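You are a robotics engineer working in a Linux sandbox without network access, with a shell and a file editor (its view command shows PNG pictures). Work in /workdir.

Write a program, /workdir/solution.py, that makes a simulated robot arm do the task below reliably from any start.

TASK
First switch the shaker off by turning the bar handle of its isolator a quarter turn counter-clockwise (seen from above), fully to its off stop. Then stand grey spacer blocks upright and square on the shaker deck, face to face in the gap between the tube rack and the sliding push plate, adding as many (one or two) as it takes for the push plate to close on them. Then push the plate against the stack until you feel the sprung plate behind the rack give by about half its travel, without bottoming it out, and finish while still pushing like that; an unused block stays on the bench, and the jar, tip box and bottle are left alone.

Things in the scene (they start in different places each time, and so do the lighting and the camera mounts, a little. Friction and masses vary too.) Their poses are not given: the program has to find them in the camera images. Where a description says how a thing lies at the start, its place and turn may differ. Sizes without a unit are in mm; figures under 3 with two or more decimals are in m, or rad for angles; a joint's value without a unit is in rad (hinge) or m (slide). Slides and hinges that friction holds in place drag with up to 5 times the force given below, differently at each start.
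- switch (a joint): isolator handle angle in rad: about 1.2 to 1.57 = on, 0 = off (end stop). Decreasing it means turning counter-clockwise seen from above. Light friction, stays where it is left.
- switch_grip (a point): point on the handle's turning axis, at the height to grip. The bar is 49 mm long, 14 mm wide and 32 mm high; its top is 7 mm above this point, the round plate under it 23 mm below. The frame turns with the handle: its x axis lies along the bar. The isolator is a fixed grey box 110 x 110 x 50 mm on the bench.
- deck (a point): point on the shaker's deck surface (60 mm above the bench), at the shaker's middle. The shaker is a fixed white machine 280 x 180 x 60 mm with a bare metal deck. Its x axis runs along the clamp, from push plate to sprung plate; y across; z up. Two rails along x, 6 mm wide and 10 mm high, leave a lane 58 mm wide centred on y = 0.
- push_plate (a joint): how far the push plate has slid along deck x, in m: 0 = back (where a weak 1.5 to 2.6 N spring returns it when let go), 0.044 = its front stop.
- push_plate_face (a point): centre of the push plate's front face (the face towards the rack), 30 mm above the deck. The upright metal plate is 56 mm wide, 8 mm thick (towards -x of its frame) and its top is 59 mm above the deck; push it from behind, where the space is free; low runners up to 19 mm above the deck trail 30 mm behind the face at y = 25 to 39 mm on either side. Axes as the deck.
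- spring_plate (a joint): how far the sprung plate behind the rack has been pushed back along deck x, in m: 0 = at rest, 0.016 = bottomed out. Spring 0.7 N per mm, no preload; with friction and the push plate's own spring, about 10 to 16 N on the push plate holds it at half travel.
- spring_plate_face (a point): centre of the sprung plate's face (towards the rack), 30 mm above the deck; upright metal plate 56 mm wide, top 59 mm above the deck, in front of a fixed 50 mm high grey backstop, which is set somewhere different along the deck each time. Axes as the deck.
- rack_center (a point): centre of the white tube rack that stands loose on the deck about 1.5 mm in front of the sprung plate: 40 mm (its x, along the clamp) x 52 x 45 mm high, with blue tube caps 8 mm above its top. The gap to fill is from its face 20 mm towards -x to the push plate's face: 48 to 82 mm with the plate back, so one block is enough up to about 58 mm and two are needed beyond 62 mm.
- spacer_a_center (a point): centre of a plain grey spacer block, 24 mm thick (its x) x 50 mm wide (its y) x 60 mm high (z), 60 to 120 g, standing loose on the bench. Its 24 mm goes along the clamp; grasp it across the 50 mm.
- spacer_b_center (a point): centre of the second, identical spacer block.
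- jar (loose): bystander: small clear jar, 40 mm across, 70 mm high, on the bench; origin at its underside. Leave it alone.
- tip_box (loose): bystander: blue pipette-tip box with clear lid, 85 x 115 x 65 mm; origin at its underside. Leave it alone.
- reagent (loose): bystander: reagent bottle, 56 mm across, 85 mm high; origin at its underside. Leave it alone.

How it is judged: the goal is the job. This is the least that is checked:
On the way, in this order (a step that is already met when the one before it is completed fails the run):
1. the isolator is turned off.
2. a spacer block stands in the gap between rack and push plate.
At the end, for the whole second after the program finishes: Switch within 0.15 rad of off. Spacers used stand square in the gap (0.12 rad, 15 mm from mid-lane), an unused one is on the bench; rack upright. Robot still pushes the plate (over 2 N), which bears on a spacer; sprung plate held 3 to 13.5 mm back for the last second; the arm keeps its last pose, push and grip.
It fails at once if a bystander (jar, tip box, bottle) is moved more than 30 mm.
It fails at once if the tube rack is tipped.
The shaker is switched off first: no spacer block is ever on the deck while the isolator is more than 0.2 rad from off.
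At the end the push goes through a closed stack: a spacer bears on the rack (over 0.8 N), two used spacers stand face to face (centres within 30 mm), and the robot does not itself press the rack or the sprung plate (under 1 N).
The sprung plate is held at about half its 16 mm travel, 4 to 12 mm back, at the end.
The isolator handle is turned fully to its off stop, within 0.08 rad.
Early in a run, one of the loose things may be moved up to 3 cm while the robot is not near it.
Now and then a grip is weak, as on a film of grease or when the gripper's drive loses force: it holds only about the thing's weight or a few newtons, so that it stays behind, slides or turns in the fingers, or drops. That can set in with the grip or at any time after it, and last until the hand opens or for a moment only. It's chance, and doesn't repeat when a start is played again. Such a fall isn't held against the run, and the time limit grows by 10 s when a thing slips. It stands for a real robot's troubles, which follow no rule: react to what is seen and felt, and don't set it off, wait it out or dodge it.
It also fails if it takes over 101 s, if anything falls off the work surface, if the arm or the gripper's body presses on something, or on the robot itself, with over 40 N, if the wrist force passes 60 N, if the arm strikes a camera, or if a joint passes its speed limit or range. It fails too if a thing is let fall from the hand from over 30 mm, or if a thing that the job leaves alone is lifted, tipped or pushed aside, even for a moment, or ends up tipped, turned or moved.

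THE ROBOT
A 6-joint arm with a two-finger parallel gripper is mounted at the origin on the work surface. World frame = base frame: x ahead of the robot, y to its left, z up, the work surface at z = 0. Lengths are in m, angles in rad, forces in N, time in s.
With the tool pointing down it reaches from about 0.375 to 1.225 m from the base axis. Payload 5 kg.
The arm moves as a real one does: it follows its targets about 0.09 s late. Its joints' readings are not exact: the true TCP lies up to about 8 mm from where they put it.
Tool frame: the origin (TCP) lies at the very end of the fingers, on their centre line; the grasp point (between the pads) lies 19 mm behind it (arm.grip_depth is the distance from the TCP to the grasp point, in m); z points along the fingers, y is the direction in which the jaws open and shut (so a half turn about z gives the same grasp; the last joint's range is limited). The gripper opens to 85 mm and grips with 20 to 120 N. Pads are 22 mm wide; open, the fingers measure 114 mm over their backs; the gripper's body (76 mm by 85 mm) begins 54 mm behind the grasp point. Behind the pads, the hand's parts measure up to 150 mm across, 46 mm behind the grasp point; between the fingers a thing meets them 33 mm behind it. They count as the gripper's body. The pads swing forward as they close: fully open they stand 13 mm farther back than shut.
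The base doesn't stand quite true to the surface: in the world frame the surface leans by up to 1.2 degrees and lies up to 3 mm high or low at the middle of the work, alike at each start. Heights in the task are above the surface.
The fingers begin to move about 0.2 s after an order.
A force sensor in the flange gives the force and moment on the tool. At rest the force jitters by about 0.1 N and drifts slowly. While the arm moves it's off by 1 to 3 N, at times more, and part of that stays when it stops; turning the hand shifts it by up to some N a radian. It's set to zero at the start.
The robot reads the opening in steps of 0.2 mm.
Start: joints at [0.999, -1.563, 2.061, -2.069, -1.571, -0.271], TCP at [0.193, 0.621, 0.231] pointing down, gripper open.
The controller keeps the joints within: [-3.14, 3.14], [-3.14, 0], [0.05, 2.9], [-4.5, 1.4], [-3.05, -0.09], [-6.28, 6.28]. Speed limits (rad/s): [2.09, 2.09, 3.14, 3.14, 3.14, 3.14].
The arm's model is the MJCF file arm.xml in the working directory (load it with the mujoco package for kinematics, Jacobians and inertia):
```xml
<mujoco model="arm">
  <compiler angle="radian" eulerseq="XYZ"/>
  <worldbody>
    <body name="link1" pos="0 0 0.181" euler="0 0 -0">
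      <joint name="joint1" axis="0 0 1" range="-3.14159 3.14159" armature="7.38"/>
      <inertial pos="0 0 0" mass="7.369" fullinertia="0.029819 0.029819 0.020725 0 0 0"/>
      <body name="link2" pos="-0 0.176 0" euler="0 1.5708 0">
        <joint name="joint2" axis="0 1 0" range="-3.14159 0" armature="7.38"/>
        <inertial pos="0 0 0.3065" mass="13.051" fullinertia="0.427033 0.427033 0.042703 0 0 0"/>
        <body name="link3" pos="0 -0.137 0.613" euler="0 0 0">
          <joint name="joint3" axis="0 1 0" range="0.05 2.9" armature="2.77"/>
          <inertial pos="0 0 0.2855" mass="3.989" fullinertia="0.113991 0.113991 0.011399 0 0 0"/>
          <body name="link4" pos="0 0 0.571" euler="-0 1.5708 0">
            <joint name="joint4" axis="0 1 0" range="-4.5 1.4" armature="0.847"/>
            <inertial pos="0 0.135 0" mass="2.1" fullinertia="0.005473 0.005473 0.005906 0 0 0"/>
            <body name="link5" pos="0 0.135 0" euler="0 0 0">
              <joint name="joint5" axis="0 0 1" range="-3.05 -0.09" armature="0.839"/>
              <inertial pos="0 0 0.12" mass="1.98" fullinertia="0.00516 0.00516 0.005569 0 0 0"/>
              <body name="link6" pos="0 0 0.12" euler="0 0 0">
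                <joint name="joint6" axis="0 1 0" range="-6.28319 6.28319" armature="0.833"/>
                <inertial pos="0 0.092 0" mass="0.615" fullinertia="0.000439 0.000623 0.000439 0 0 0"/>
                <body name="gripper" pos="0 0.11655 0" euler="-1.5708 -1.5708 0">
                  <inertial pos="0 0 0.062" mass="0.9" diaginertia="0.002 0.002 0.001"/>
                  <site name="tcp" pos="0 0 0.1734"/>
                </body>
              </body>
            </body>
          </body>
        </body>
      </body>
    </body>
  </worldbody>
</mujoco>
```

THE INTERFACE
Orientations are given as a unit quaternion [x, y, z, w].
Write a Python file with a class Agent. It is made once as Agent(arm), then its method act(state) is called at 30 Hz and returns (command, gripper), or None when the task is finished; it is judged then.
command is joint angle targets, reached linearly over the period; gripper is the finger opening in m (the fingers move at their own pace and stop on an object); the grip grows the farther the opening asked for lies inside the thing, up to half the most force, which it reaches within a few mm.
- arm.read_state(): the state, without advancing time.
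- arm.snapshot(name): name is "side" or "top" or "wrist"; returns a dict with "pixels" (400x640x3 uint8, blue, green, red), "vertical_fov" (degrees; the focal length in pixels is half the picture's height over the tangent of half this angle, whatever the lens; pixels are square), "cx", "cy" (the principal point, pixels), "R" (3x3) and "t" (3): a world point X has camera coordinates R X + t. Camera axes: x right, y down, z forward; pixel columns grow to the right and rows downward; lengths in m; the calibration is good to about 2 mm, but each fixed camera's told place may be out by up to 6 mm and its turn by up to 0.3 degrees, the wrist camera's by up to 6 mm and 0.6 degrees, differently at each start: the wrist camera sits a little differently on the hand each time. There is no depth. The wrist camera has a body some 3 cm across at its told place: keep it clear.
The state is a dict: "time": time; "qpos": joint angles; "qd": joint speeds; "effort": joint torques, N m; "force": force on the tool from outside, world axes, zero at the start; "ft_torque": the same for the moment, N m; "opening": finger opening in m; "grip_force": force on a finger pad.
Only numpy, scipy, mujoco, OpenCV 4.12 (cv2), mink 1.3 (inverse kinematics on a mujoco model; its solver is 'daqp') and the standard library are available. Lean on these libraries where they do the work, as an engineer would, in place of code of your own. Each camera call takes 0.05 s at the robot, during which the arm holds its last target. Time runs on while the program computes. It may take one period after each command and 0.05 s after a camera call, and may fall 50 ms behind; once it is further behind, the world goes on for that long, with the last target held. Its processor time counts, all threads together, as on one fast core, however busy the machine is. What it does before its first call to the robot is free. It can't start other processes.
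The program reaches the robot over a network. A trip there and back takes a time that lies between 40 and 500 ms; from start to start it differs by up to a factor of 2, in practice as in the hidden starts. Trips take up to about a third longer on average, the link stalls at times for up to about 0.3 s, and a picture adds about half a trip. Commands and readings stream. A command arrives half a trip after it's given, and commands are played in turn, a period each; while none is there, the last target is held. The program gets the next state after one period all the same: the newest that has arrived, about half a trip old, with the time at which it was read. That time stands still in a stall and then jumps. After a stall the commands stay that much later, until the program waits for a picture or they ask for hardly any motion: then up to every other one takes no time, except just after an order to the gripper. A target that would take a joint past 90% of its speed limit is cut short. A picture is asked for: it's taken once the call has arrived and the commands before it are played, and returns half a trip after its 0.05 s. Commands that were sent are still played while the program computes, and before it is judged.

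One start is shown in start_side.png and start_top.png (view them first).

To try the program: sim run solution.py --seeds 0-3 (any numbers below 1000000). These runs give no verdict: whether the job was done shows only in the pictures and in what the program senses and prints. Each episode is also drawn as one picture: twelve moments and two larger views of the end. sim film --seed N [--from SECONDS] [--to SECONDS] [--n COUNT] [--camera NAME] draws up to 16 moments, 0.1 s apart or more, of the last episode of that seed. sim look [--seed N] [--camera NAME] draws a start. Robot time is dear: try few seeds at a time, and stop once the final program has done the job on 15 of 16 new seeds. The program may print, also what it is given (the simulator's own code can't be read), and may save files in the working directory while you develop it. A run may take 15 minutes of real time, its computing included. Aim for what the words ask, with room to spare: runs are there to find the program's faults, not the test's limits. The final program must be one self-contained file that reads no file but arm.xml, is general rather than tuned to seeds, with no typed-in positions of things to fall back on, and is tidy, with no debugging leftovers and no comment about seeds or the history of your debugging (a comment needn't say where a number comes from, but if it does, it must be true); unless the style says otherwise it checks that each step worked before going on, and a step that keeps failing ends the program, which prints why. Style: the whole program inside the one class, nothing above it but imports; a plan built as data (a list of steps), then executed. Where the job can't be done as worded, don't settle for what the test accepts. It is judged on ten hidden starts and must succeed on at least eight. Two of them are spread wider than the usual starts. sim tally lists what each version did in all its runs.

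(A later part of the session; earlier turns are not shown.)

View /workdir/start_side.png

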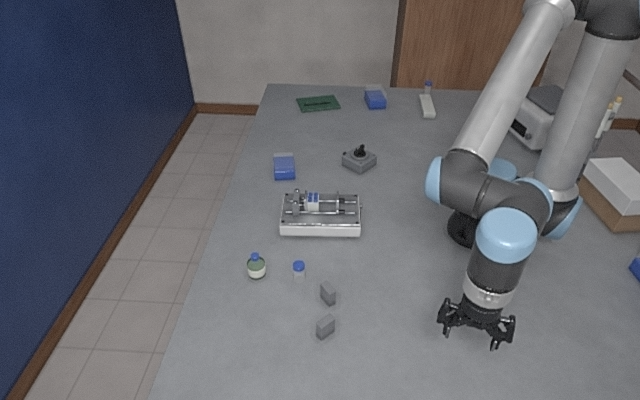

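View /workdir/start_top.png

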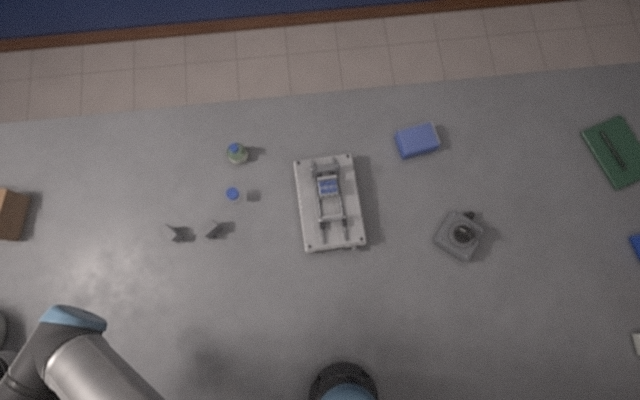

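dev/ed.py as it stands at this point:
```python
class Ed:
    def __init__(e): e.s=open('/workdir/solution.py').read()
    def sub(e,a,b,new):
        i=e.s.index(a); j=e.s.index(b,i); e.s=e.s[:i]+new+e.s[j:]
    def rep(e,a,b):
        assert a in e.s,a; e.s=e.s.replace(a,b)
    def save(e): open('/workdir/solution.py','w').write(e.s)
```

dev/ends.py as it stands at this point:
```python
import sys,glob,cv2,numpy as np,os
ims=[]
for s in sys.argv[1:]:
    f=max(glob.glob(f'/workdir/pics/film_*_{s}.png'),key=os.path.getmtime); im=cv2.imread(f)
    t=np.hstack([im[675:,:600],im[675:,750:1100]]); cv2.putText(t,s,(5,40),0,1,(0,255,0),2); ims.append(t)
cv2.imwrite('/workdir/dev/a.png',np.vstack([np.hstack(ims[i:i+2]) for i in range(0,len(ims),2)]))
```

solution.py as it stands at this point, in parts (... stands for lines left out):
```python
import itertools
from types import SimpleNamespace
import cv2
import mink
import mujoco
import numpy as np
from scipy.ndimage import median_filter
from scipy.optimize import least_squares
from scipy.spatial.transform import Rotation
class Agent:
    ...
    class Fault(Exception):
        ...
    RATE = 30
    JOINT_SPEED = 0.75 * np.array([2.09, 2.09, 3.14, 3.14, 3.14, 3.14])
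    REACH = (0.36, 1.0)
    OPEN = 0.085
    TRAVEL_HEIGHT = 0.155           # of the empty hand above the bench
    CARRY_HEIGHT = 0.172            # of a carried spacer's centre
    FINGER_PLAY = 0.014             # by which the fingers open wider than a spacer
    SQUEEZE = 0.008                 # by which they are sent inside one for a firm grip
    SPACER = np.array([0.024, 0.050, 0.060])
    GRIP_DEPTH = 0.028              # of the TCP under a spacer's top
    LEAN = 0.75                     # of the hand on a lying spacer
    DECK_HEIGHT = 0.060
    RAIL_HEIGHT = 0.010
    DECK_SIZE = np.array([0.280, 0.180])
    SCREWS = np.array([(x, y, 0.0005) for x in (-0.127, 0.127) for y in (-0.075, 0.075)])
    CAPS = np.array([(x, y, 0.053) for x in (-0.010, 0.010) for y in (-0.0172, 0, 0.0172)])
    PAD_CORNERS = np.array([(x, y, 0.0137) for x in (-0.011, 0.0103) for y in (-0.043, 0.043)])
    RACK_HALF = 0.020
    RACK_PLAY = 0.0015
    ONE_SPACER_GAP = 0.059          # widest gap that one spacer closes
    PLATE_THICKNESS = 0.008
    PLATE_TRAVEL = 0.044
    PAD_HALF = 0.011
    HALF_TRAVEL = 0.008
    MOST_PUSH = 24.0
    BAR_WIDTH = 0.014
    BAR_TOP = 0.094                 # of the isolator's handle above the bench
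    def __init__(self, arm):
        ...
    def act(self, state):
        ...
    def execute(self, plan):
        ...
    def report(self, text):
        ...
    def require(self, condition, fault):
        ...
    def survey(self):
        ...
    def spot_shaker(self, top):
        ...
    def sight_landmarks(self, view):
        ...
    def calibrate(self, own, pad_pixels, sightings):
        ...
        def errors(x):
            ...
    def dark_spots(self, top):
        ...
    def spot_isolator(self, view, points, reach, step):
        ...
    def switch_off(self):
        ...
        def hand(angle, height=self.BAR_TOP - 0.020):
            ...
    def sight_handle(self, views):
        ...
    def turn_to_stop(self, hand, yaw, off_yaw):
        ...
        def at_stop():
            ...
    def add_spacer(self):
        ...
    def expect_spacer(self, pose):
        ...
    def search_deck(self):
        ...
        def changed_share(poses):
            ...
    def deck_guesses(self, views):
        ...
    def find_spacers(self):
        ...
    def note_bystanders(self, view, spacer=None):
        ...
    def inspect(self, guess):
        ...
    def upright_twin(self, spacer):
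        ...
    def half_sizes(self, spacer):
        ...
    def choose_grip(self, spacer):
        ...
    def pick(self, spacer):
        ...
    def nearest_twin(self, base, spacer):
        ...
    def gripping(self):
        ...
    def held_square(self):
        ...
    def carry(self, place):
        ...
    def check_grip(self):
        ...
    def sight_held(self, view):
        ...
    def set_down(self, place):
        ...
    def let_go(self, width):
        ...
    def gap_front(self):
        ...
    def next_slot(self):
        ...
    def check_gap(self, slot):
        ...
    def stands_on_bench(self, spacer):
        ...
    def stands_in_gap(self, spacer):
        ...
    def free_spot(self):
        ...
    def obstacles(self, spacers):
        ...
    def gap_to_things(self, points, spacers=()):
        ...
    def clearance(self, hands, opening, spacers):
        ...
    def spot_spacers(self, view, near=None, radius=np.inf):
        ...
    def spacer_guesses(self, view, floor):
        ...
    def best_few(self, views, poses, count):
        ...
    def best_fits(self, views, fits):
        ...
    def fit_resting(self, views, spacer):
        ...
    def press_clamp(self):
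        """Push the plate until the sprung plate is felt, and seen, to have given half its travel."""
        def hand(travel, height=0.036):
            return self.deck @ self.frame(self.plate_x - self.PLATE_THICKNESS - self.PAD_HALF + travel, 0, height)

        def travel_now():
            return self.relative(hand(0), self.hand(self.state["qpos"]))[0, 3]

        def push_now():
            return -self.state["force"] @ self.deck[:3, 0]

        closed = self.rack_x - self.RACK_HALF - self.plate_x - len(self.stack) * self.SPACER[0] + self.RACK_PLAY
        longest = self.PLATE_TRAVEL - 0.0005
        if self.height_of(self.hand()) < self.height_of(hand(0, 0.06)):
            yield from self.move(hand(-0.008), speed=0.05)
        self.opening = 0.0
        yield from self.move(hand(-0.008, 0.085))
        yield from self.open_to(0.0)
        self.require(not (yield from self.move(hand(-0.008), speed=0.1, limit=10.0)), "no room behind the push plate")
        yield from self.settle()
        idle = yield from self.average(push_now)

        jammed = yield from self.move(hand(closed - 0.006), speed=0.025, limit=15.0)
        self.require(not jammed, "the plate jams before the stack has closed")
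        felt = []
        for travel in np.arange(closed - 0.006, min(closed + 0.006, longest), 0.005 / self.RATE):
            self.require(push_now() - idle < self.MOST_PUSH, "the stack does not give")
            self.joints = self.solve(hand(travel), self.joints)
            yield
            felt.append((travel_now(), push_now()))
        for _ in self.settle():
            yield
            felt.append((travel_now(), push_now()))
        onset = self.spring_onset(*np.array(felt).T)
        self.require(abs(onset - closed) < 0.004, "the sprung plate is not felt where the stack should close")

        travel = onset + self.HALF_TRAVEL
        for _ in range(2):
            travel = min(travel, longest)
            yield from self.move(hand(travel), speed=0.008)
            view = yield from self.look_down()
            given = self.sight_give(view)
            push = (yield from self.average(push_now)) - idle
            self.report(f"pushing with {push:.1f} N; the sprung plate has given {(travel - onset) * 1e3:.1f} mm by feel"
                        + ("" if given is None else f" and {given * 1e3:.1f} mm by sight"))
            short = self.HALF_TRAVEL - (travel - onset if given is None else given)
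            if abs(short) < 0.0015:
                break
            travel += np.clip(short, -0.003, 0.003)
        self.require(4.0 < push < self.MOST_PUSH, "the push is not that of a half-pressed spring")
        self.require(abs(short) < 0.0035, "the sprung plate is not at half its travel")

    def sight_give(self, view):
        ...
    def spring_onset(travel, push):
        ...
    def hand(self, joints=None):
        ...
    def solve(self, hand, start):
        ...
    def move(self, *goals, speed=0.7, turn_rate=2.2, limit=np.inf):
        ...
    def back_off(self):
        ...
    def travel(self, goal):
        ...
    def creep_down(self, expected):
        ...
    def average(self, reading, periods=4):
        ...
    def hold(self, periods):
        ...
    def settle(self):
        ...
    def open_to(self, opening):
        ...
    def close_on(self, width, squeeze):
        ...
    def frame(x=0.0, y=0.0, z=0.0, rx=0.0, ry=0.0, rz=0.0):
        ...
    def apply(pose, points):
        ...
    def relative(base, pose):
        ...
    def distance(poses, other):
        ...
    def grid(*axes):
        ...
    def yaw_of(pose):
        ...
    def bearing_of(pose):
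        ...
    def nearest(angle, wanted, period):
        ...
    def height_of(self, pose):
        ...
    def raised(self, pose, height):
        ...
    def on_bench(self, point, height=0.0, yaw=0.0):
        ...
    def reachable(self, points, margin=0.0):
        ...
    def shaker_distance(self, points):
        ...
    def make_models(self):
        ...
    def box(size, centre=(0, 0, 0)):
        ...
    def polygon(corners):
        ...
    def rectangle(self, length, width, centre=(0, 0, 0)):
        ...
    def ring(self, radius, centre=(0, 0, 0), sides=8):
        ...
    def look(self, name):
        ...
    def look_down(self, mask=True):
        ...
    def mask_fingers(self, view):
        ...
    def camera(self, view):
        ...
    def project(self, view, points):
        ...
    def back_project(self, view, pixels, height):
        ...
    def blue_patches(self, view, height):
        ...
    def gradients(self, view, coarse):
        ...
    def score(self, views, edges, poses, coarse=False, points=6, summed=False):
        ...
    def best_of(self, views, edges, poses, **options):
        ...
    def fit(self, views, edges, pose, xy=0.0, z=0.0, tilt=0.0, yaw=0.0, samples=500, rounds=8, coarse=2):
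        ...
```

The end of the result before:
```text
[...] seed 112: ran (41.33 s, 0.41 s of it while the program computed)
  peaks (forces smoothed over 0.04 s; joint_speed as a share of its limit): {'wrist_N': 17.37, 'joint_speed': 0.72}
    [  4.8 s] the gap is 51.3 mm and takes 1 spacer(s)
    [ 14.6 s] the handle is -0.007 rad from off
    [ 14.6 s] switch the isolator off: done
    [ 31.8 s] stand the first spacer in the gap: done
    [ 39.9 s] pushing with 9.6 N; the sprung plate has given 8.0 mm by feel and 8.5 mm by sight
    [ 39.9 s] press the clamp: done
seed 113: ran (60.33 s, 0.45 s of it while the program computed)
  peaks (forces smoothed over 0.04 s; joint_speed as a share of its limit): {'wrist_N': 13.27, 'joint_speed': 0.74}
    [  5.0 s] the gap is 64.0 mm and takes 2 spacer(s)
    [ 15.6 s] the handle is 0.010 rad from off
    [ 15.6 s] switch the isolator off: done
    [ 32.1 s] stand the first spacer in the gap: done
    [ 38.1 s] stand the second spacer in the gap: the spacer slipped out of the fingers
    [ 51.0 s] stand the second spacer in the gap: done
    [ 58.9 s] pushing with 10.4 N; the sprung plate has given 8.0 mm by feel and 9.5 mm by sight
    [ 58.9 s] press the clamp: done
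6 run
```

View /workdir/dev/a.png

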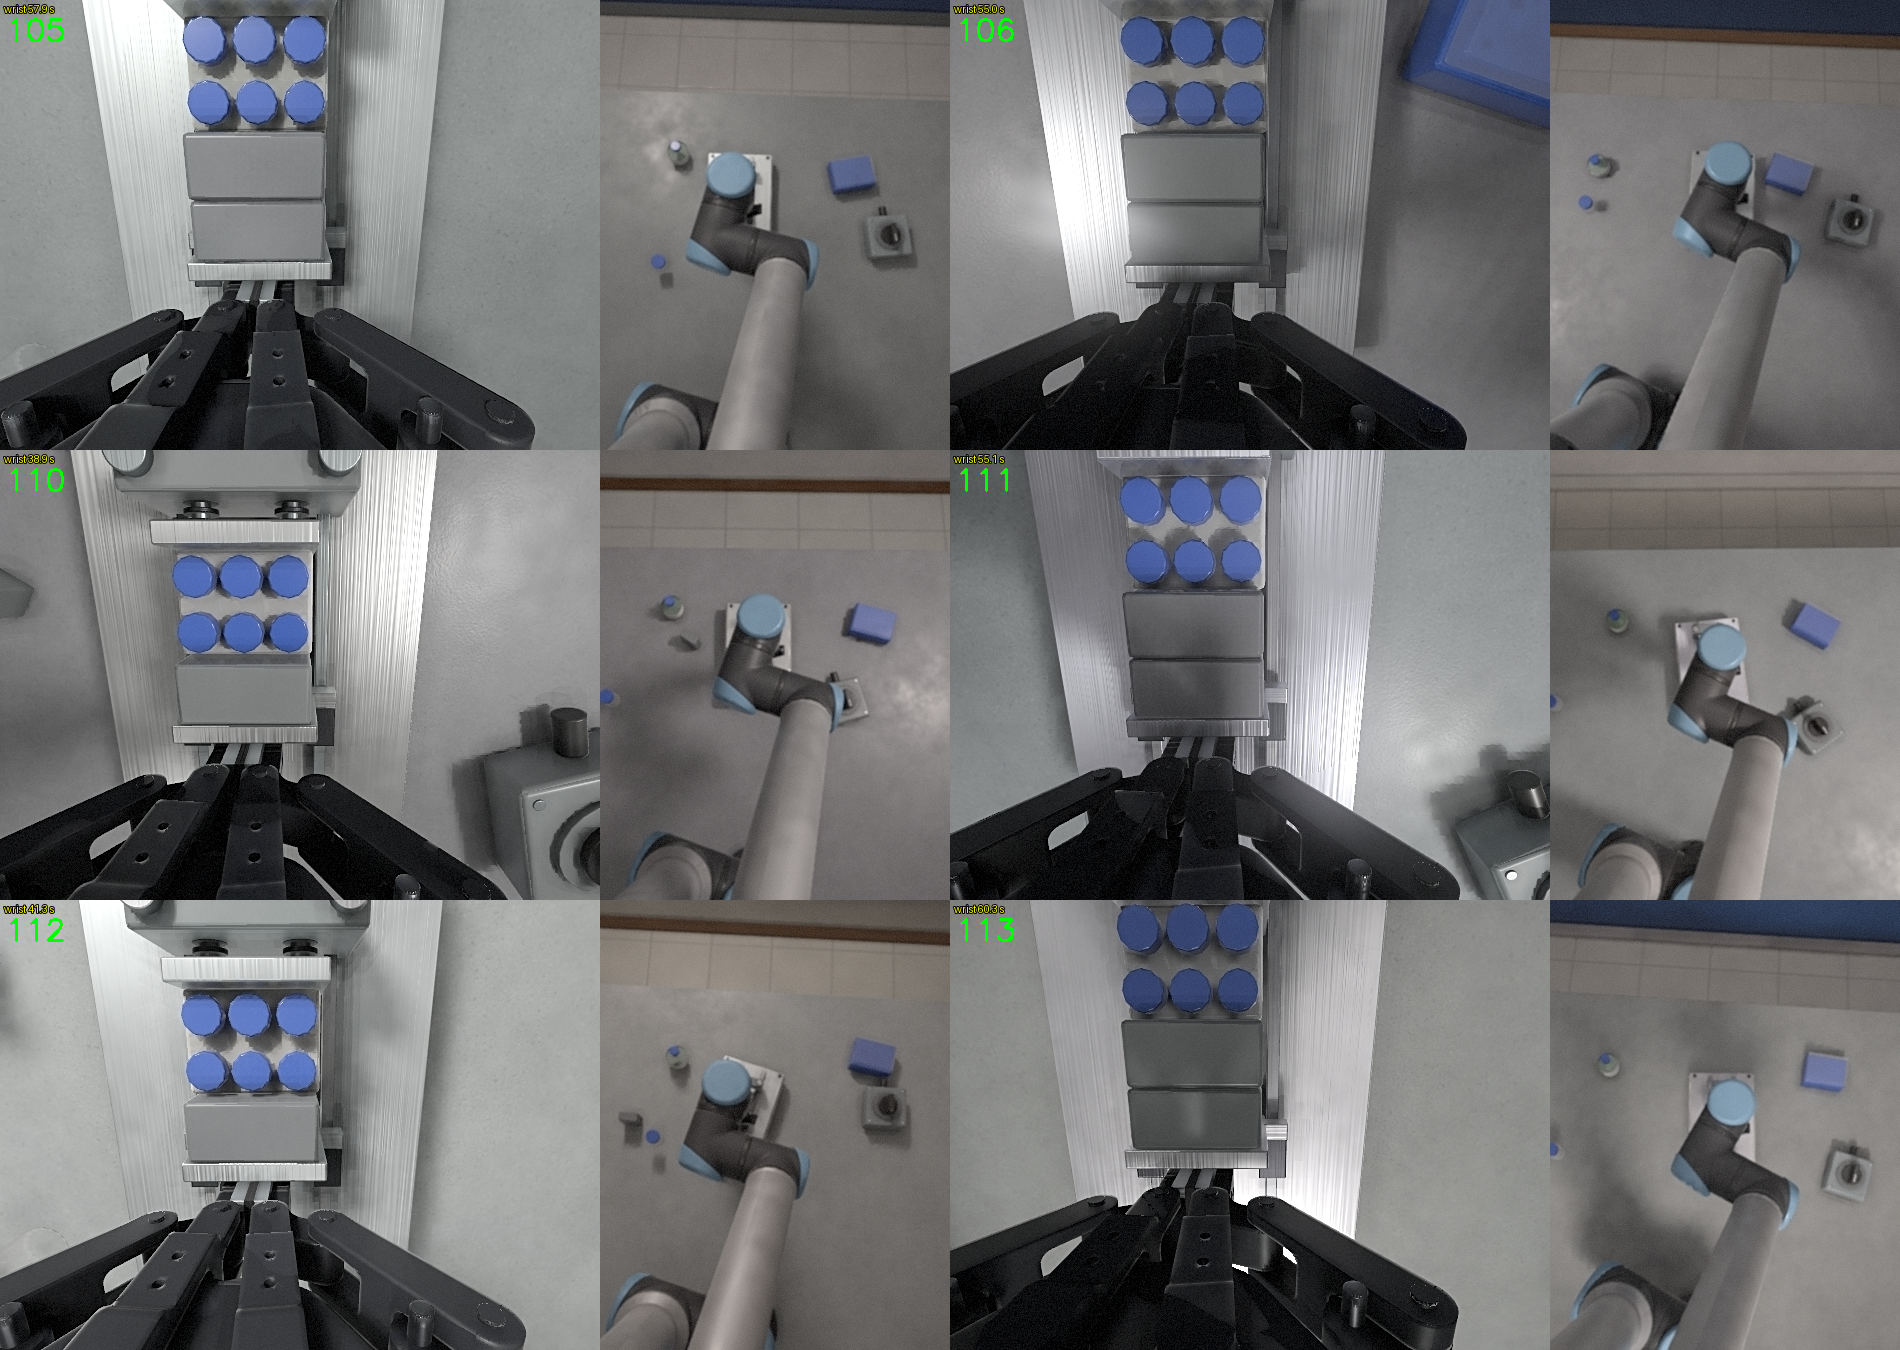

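```bash
cd /workdir && cat > dev/e.py <<'E'
from ed import Ed
e=Ed()
e.sub('''            given = self.sight_give(view)
''','''            if abs(short) < 0.0015''','''            by_feel, by_sight = travel - onset, self.sight_give(view)
            push = (yield from self.average(push_now)) - idle
            self.report(f"pushing with {push:.1f} N; the sprung plate has given {by_feel * 1e3:.1f} mm by feel"
                        + ("" if by_sight is None else f" and {by_sight * 1e3:.1f} mm by sight"))
            short = self.HALF_TRAVEL - (by_feel if by_sight is None else (by_feel + by_sight) / 2)
''')
e.rep('abs(short) < 0.0035','abs(short) < 0.0025')
e.save()
E
(cd dev && python e.py); awk 'length>120{print FNR": "length}' solution.py; md5sum solution.py; sim run solution.py --seeds 120-125 | grep -v 'printed:\|survey the shaker: done\|drawn\|off: done'; python dev/ends.py 120 121 122 123 124 125
```

View /workdir/dev/a.png

```text
3e1b08ef31062ad809cbadc8d754f79d  solution.py
seed 120: ran (58.14 s, 1.06 s of it while the program computed)
  peaks (forces smoothed over 0.04 s; joint_speed as a share of its limit): {'wrist_N': 16.51, 'joint_speed': 0.72}
    [  5.1 s] the gap is 68.7 mm and takes 2 spacer(s)
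    [ 15.4 s] the handle is -0.002 rad from off
    [ 30.8 s] stand the first spacer in the gap: done
    [ 37.0 s] stand the second spacer in the gap: the spacer slipped out of the fingers
    [ 49.3 s] stand the second spacer in the gap: done
    [ 56.7 s] pushing with 9.3 N; the sprung plate has given 8.0 mm by feel and 7.5 mm by sight
    [ 56.7 s] press the clamp: done
seed 121: ran (53.92 s, 0.68 s of it while the program computed)
  peaks (forces smoothed over 0.04 s; joint_speed as a share of its limit): {'wrist_N': 22.99, 'joint_speed': 0.72}
    [  5.0 s] the gap is 68.9 mm and takes 2 spacer(s)
    [ 14.9 s] the handle is 0.014 rad from off
    [ 30.9 s] stand the first spacer in the gap: done
    [ 45.1 s] stand the second spacer in the gap: done
    [ 52.5 s] pushing with 8.8 N; the sprung plate has given 8.0 mm by feel and 8.4 mm by sight
    [ 52.5 s] press the clamp: done
seed 122: ran (57.83 s, 0.34 s of it while the program computed)
  peaks (forces smoothed over 0.04 s; joint_speed as a share of its limit): {'wrist_N': 13.52, 'joint_speed': 0.72}
    [  5.0 s] the gap is 77.5 mm and takes 2 spacer(s)
    [ 14.6 s] the handle is 0.001 rad from off
    [ 23.3 s] stand the first spacer in the gap: the spacer slipped out of the fingers
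    [ 35.8 s] stand the first spacer in the gap: done
    [ 48.4 s] stand the second spacer in the gap: done
    [ 56.4 s] pushing with 10.6 N; the sprung plate has given 8.0 mm by feel and 7.4 mm by sight
    [ 56.4 s] press the clamp: done
seed 123: ran (40.44 s, 0.76 s of it while the program computed)
  peaks (forces smoothed over 0.04 s; joint_speed as a share of its limit): {'wrist_N': 16.71, 'joint_speed': 0.72}
    [  5.0 s] the gap is 55.3 mm and takes 1 spacer(s)
    [ 15.3 s] the handle is 0.011 rad from off
    [ 30.9 s] stand the first spacer in the gap: done
    [ 39.0 s] pushing with 9.8 N; the sprung plate has given 8.0 mm by feel and 7.8 mm by sight
    [ 39.0 s] press the clamp: done
seed 124: ran (56.3 s, 0.9 s of it while the program computed)
  peaks (forces smoothed over 0.04 s; joint_speed as a share of its limit): {'wrist_N': 15.63, 'joint_speed': 0.69}
    [  5.0 s] the gap is 71.2 mm and takes 2 spacer(s)
    [ 15.5 s] the handle is 0.008 rad from off
    [ 33.3 s] stand the first spacer in the gap: done
    [ 46.9 s] stand the second spacer in the gap: done
    [ 54.9 s] pushing with 10.3 N; the sprung plate has given 8.0 mm by feel and 7.9 mm by sight
    [ 54.9 s] press the clamp: done
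seed 125: ran (40.85 s, 0.5 s of it while the program computed)
  peaks (forces smoothed over 0.04 s; joint_speed as a share of its limit): {'wrist_N': 12.58, 'joint_speed': 0.73}
    [  5.0 s] the gap is 52.3 mm and takes 1 spacer(s)
    [ 15.2 s] the handle is -0.009 rad from off
    [ 31.3 s] stand the first spacer in the gap: done
    [ 39.4 s] pushing with 9.6 N; the sprung plate has given 8.0 mm by feel and 7.2 mm by sight
    [ 39.4 s] press the clamp: done
6 run
```

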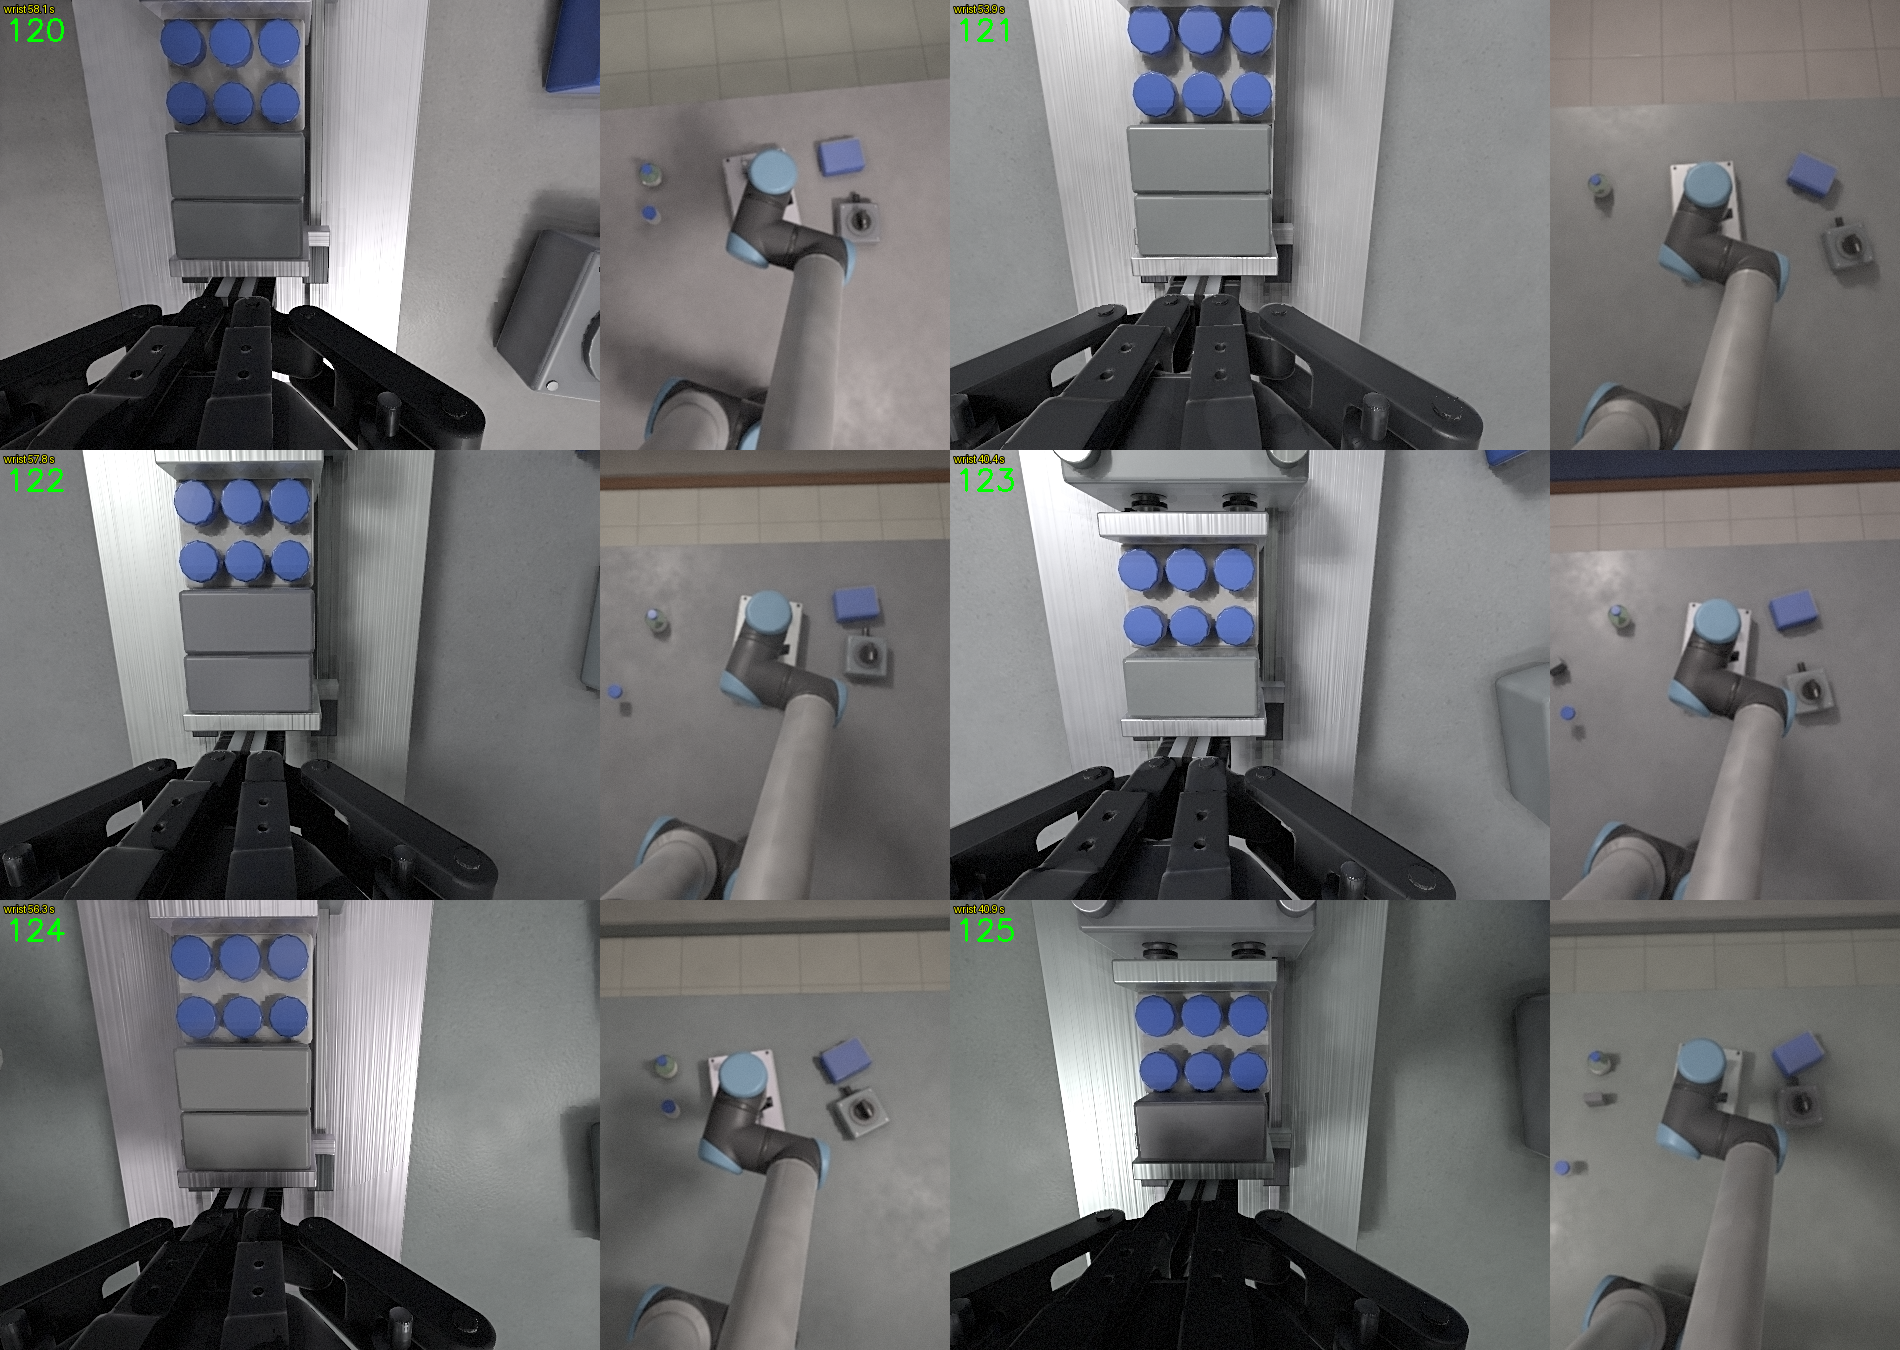

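```bash
cd /workdir && sim run solution.py --seeds 126-130 | grep -v 'printed:\|survey the shaker: done\|drawn\|off: done'; python dev/ends.py 126 127 128 129 130 125
```

View /workdir/dev/a.png

```text
seed 126: ran (40.67 s, 0.88 s of it while the program computed)
  peaks (forces smoothed over 0.04 s; joint_speed as a share of its limit): {'wrist_N': 15.32, 'joint_speed': 0.74}
    [  4.9 s] the gap is 52.9 mm and takes 1 spacer(s)
    [ 15.4 s] the handle is -0.010 rad from off
    [ 31.1 s] stand the first spacer in the gap: done
    [ 39.2 s] pushing with 9.4 N; the sprung plate has given 8.0 mm by feel and 7.6 mm by sight
    [ 39.2 s] press the clamp: done
seed 127: ran (53.91 s, 0.5 s of it while the program computed)
  peaks (forces smoothed over 0.04 s; joint_speed as a share of its limit): {'wrist_N': 17.13, 'joint_speed': 0.72}
    [  5.0 s] the gap is 59.1 mm and takes 2 spacer(s)
    [ 15.3 s] the handle is 0.009 rad from off
    [ 31.9 s] stand the first spacer in the gap: done
    [ 45.8 s] stand the second spacer in the gap: done
    [ 52.5 s] pushing with 8.8 N; the sprung plate has given 8.0 mm by feel and 6.8 mm by sight
    [ 52.5 s] press the clamp: done
seed 128: ran (42.56 s, 0.48 s of it while the program computed)
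  peaks (forces smoothed over 0.04 s; joint_speed as a share of its limit): {'wrist_N': 15.95, 'joint_speed': 0.71}
    [  5.1 s] the gap is 51.3 mm and takes 1 spacer(s)
    [ 16.0 s] the handle is 0.014 rad from off
    [ 33.0 s] stand the first spacer in the gap: done
    [ 41.0 s] pushing with 8.8 N; the sprung plate has given 8.0 mm by feel and 7.0 mm by sight
    [ 41.0 s] press the clamp: done
seed 129: ran (51.48 s, 0.47 s of it while the program computed)
  peaks (forces smoothed over 0.04 s; joint_speed as a share of its limit): {'wrist_N': 14.87, 'joint_speed': 0.74}
    [  4.9 s] the gap is 75.2 mm and takes 2 spacer(s)
    [ 15.3 s] the handle is -0.005 rad from off
    [ 30.2 s] stand the first spacer in the gap: done
    [ 42.2 s] stand the second spacer in the gap: done
    [ 50.1 s] pushing with 9.0 N; the sprung plate has given 8.0 mm by feel and 7.2 mm by sight
    [ 50.1 s] press the clamp: done
seed 130: ran (57.18 s, 0.35 s of it while the program computed)
  peaks (forces smoothed over 0.04 s; joint_speed as a share of its limit): {'wrist_N': 16.04, 'joint_speed': 0.73}
    [  5.2 s] the gap is 74.6 mm and takes 2 spacer(s)
    [ 15.3 s] the handle is 0.000 rad from off
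    [ 31.5 s] stand the first spacer in the gap: done
    [ 47.4 s] stand the second spacer in the gap: done
    [ 55.8 s] pushing with 10.9 N; the sprung plate has given 8.0 mm by feel and 9.5 mm by sight
    [ 55.8 s] press the clamp: done
5 run
```

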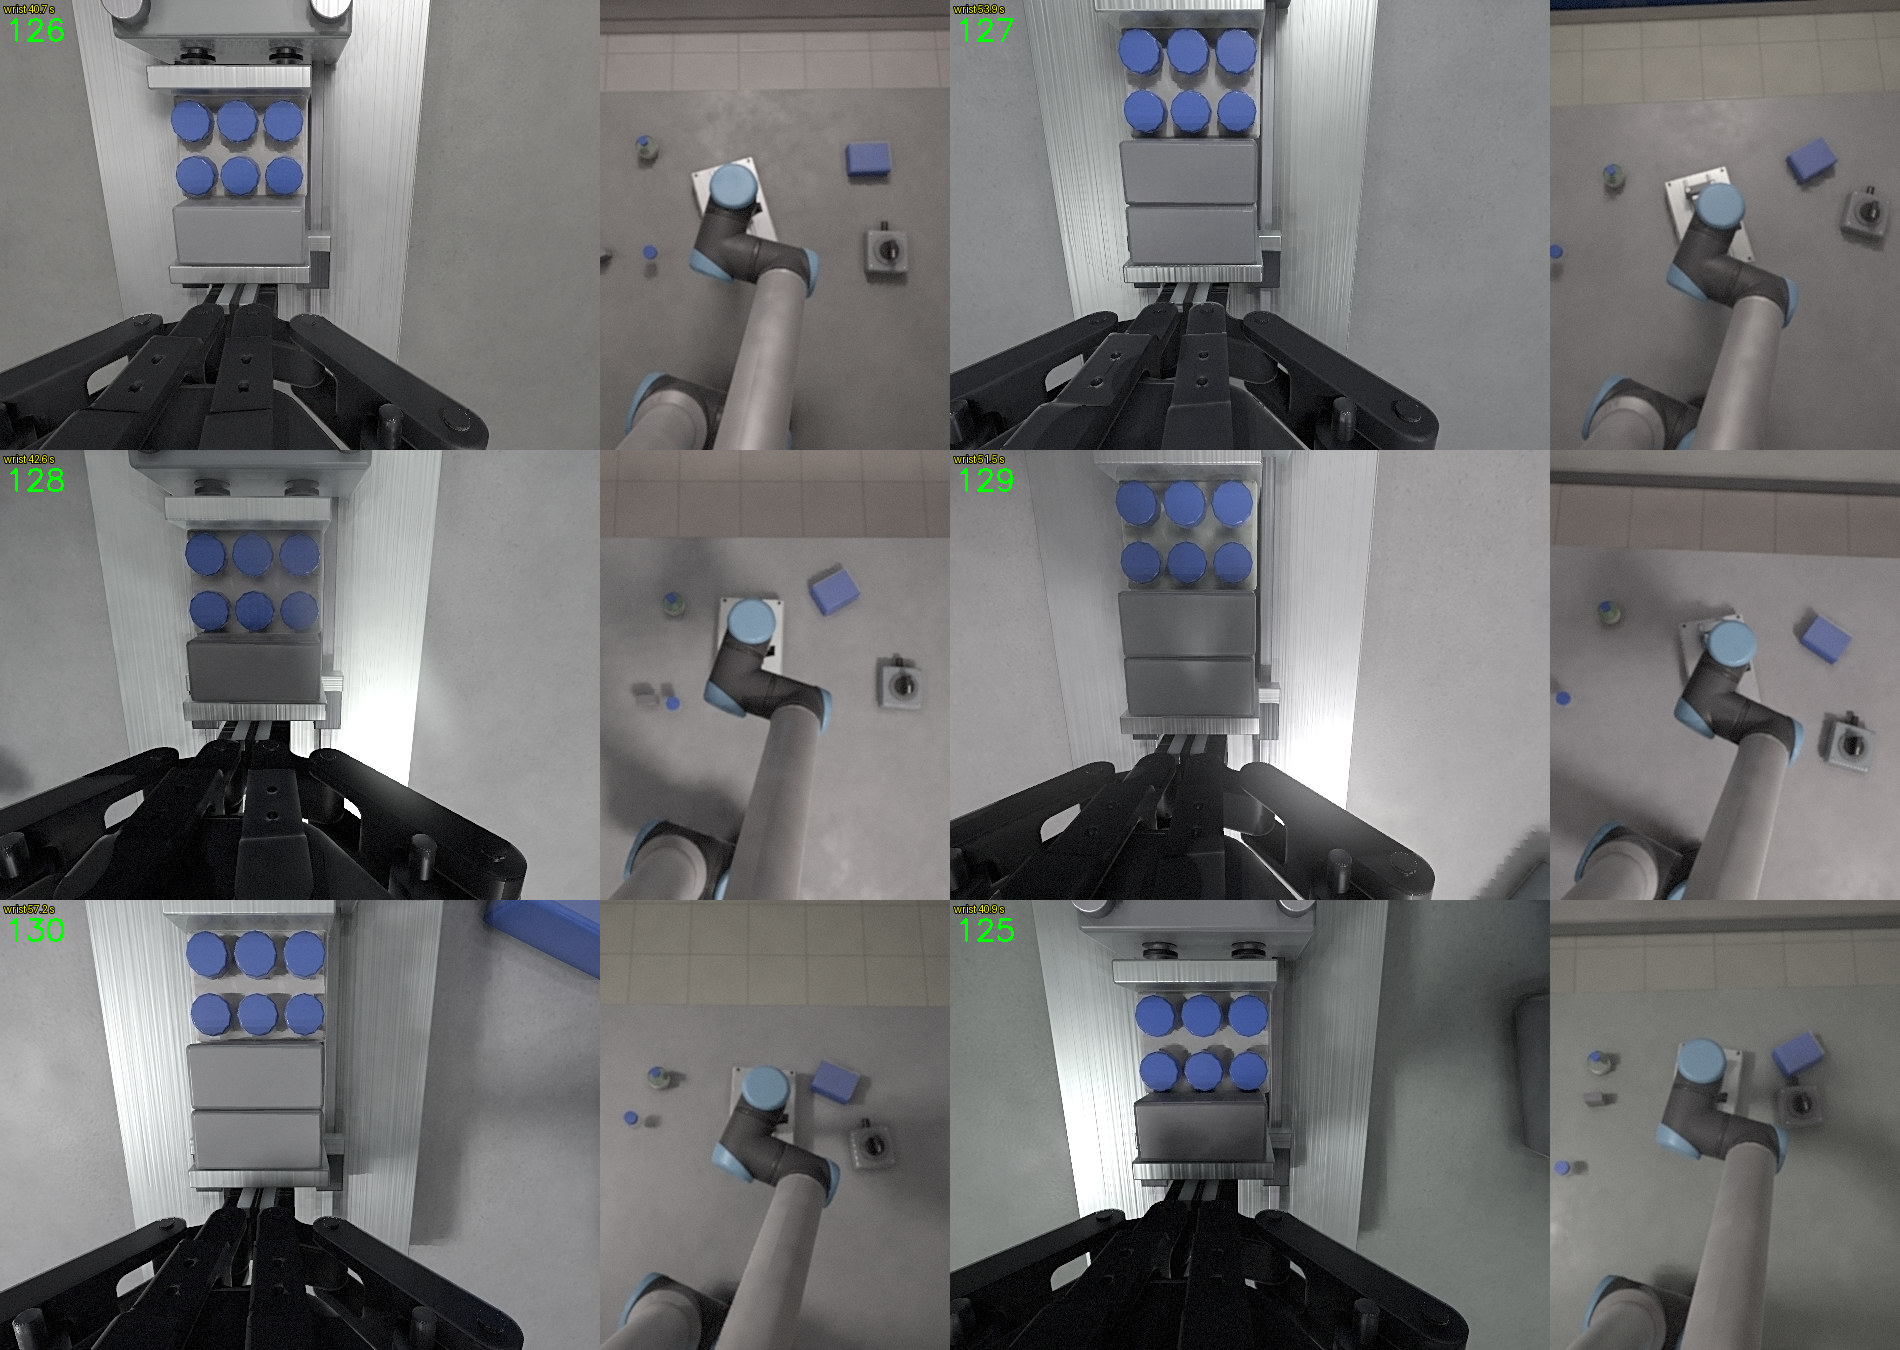

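```bash
cd /workdir && sim run solution.py --seeds 131-135 | grep -v 'printed:\|survey the shaker: done\|drawn\|off: done'; python dev/ends.py 131 132 133 134 135 135; md5sum solution.py; sim tally | tail -14
```

View /workdir/dev/a.png

```text
seed 131: ran (41.29 s, 0.62 s of it while the program computed)
  peaks (forces smoothed over 0.04 s; joint_speed as a share of its limit): {'wrist_N': 18.0, 'joint_speed': 0.74}
    [  4.7 s] the gap is 51.8 mm and takes 1 spacer(s)
    [ 15.4 s] the handle is -0.022 rad from off
    [ 31.9 s] stand the first spacer in the gap: done
    [ 39.9 s] pushing with 8.9 N; the sprung plate has given 8.0 mm by feel and 6.8 mm by sight
    [ 39.9 s] press the clamp: done
seed 132: ran (52.88 s, 0.47 s of it while the program computed)
  peaks (forces smoothed over 0.04 s; joint_speed as a share of its limit): {'wrist_N': 14.85, 'joint_speed': 0.74}
    [  4.7 s] the gap is 78.0 mm and takes 2 spacer(s)
    [ 14.8 s] the handle is -0.002 rad from off
    [ 29.4 s] stand the first spacer in the gap: done
    [ 43.4 s] stand the second spacer in the gap: done
    [ 51.5 s] pushing with 9.3 N; the sprung plate has given 8.0 mm by feel and 7.4 mm by sight
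    [ 51.5 s] press the clamp: done
seed 133: ran (53.06 s, 0.24 s of it while the program computed)
  peaks (forces smoothed over 0.04 s; joint_speed as a share of its limit): {'wrist_N': 12.25, 'joint_speed': 0.69}
    [  4.9 s] the gap is 69.3 mm and takes 2 spacer(s)
    [ 14.9 s] the handle is -0.006 rad from off
    [ 31.2 s] stand the first spacer in the gap: done
    [ 44.1 s] stand the second spacer in the gap: done
    [ 51.7 s] pushing with 9.0 N; the sprung plate has given 8.0 mm by feel and 8.1 mm by sight
    [ 51.7 s] press the clamp: done
seed 134: ran (43.15 s, 0.65 s of it while the program computed)
  peaks (forces smoothed over 0.04 s; joint_speed as a share of its limit): {'wrist_N': 12.25, 'joint_speed': 0.74}
    [  5.0 s] the gap is 58.1 mm and takes 1 spacer(s)
    [ 15.9 s] the handle is -0.015 rad from off
    [ 33.1 s] stand the first spacer in the gap: done
    [ 41.7 s] pushing with 8.7 N; the sprung plate has given 7.3 mm by feel and 6.7 mm by sight
    [ 41.7 s] press the clamp: done
seed 135: ran (40.73 s, 0.47 s of it while the program computed)
  peaks (forces smoothed over 0.04 s; joint_speed as a share of its limit): {'wrist_N': 16.89, 'joint_speed': 0.71}
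    [  5.0 s] the gap is 57.0 mm and takes 1 spacer(s)
    [ 15.3 s] the handle is 0.005 rad from off
    [ 30.9 s] stand the first spacer in the gap: done
    [ 39.3 s] pushing with 9.6 N; the sprung plate has given 8.0 mm by feel and 7.6 mm by sight
    [ 39.3 s] press the clamp: done
5 run
3e1b08ef31062ad809cbadc8d754f79d  solution.py
versions 1-14: 29 runs
version 15, dev/dbg.py: 1 runs, on seeds 11; peak wrist force 19 N, highest fall 69 mm, largest shift of a thing to be left alone 0 mm
version 16, dev/dbg.py: 1 runs, on seeds 11; peak wrist force 15 N, highest fall 66 mm, largest shift of a thing to be left alone 0 mm
version 17, dev/dbg.py: 1 runs, on seeds 14; peak wrist force 13 N, highest fall 55 mm, largest shift of a thing to be left alone 0 mm
version 18, dev/dbg.py: 1 runs, on seeds 14; peak wrist force 13 N, highest fall 46 mm, largest shift of a thing to be left alone 0 mm
version 19, dev/dbg.py: 1 runs, on seeds 15; peak wrist force 27 N, highest fall 16 mm, largest shift of a thing to be left alone 0 mm
version 20, dev/dbg.py: 1 runs, on seeds 16; peak wrist force 16 N, highest fall 24 mm, largest shift of a thing to be left alone 0 mm
version 21, dev/dbg.py: 1 runs, on seeds 16; peak wrist force 25 N, highest fall 30 mm, largest shift of a thing to be left alone 0 mm
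version 22, dev/dbg.py: 2 runs, on seeds 17-18; peak wrist force 21 N, highest fall 77 mm, largest shift of a thing to be left alone 0 mm
version 23, solution.py: 10 runs, on seeds 100-109; peak wrist force 18 N, highest fall 0 mm, largest shift of a thing to be left alone 0 mm
version 24, dev/dbg.py: 2 runs, on seeds 105-106; peak wrist force 6 N, highest fall 0 mm, largest shift of a thing to be left alone 0 mm
version 25, solution.py: 6 runs, on seeds 105-106,110-113; peak wrist force 22 N, highest fall 0 mm, largest shift of a thing to be left alone 0 mm
version 26, solution.py as it stands: 16 runs, on seeds 120-135; peak wrist force 23 N, highest fall 0 mm, largest shift of a thing to be left alone 0 mm
```

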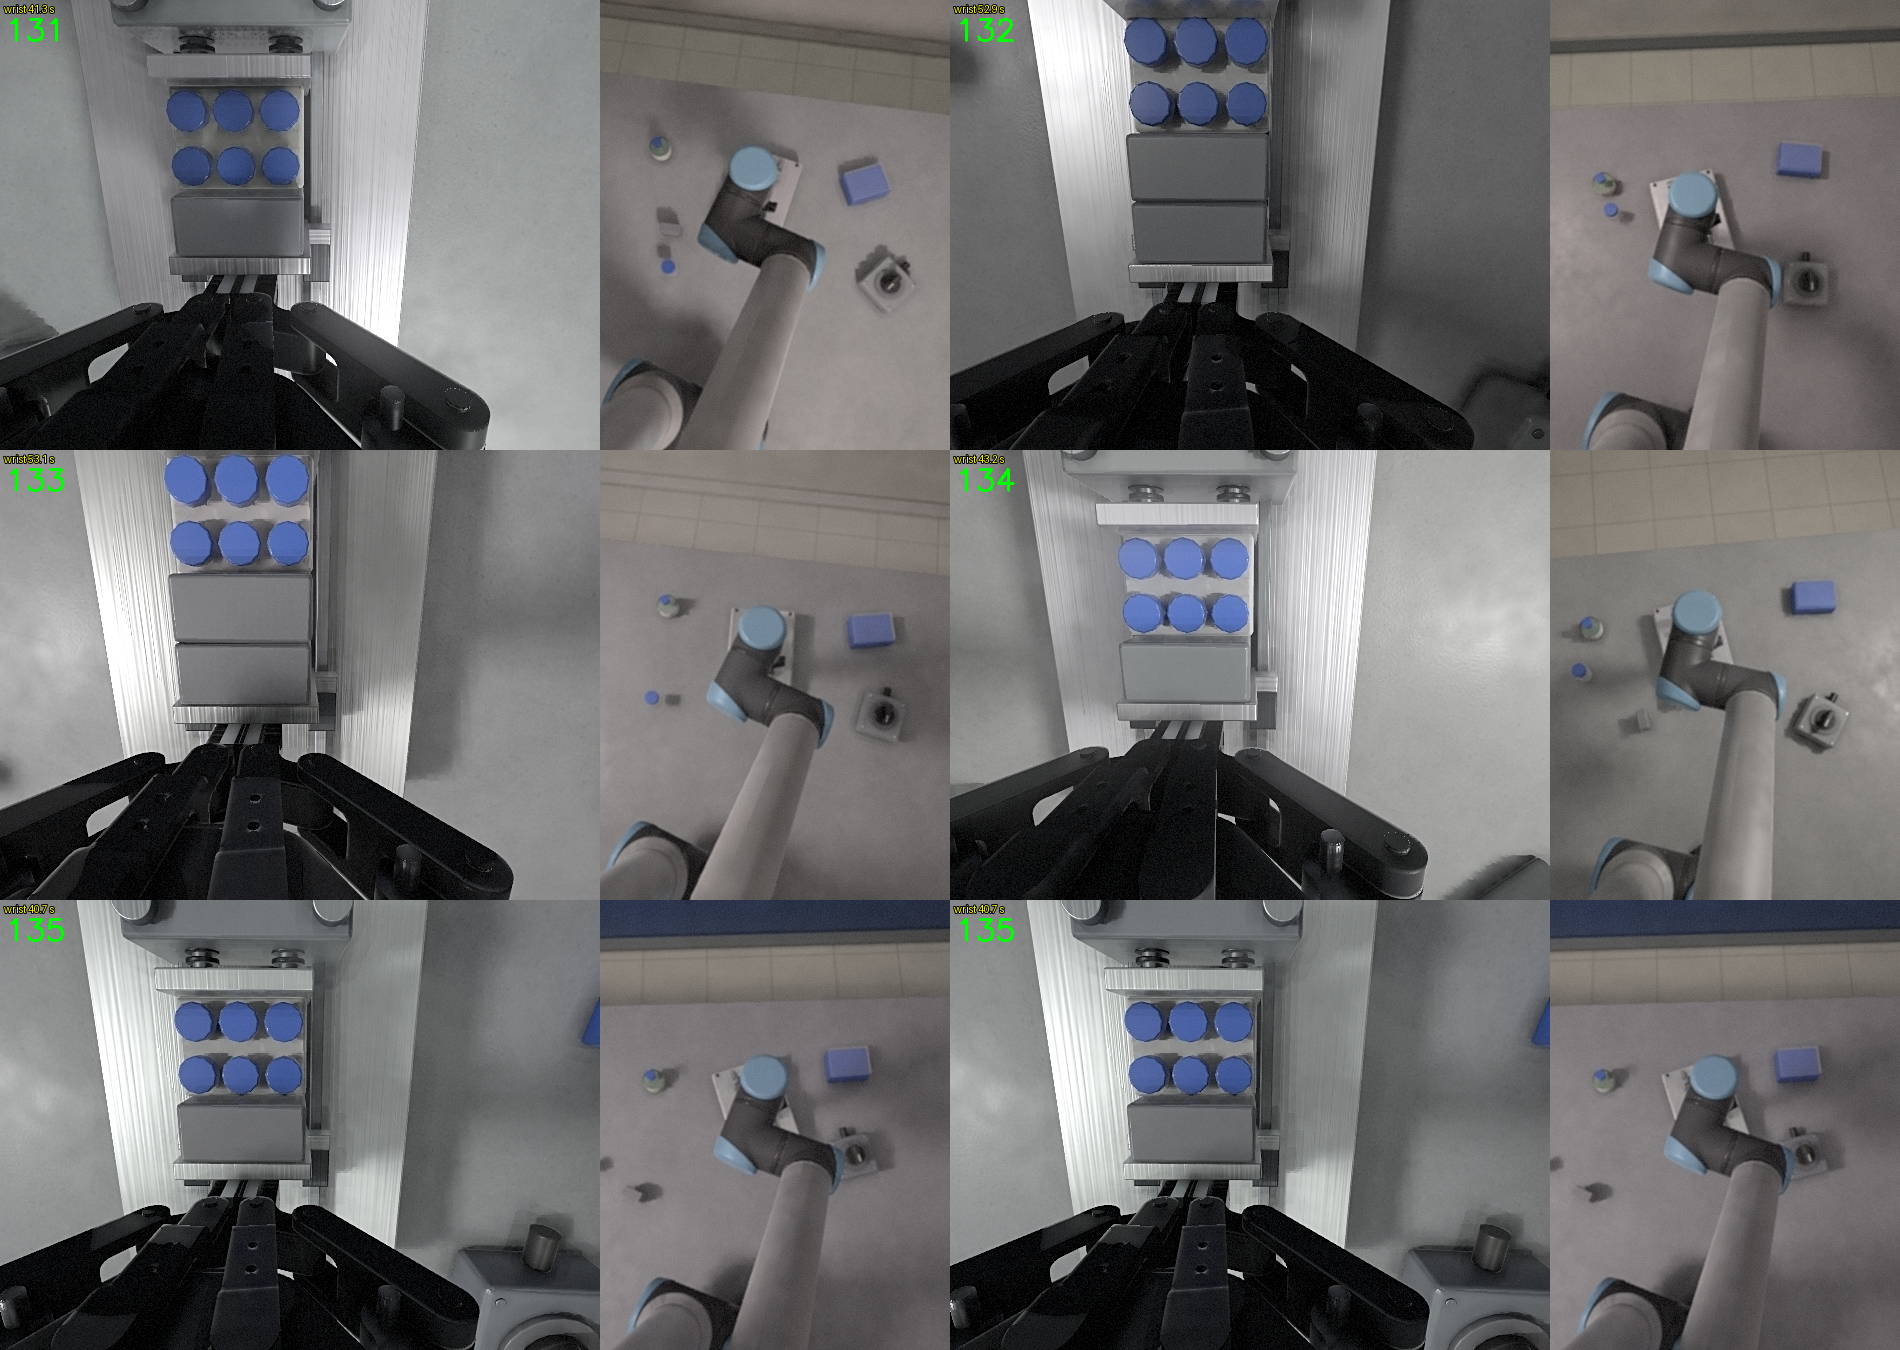

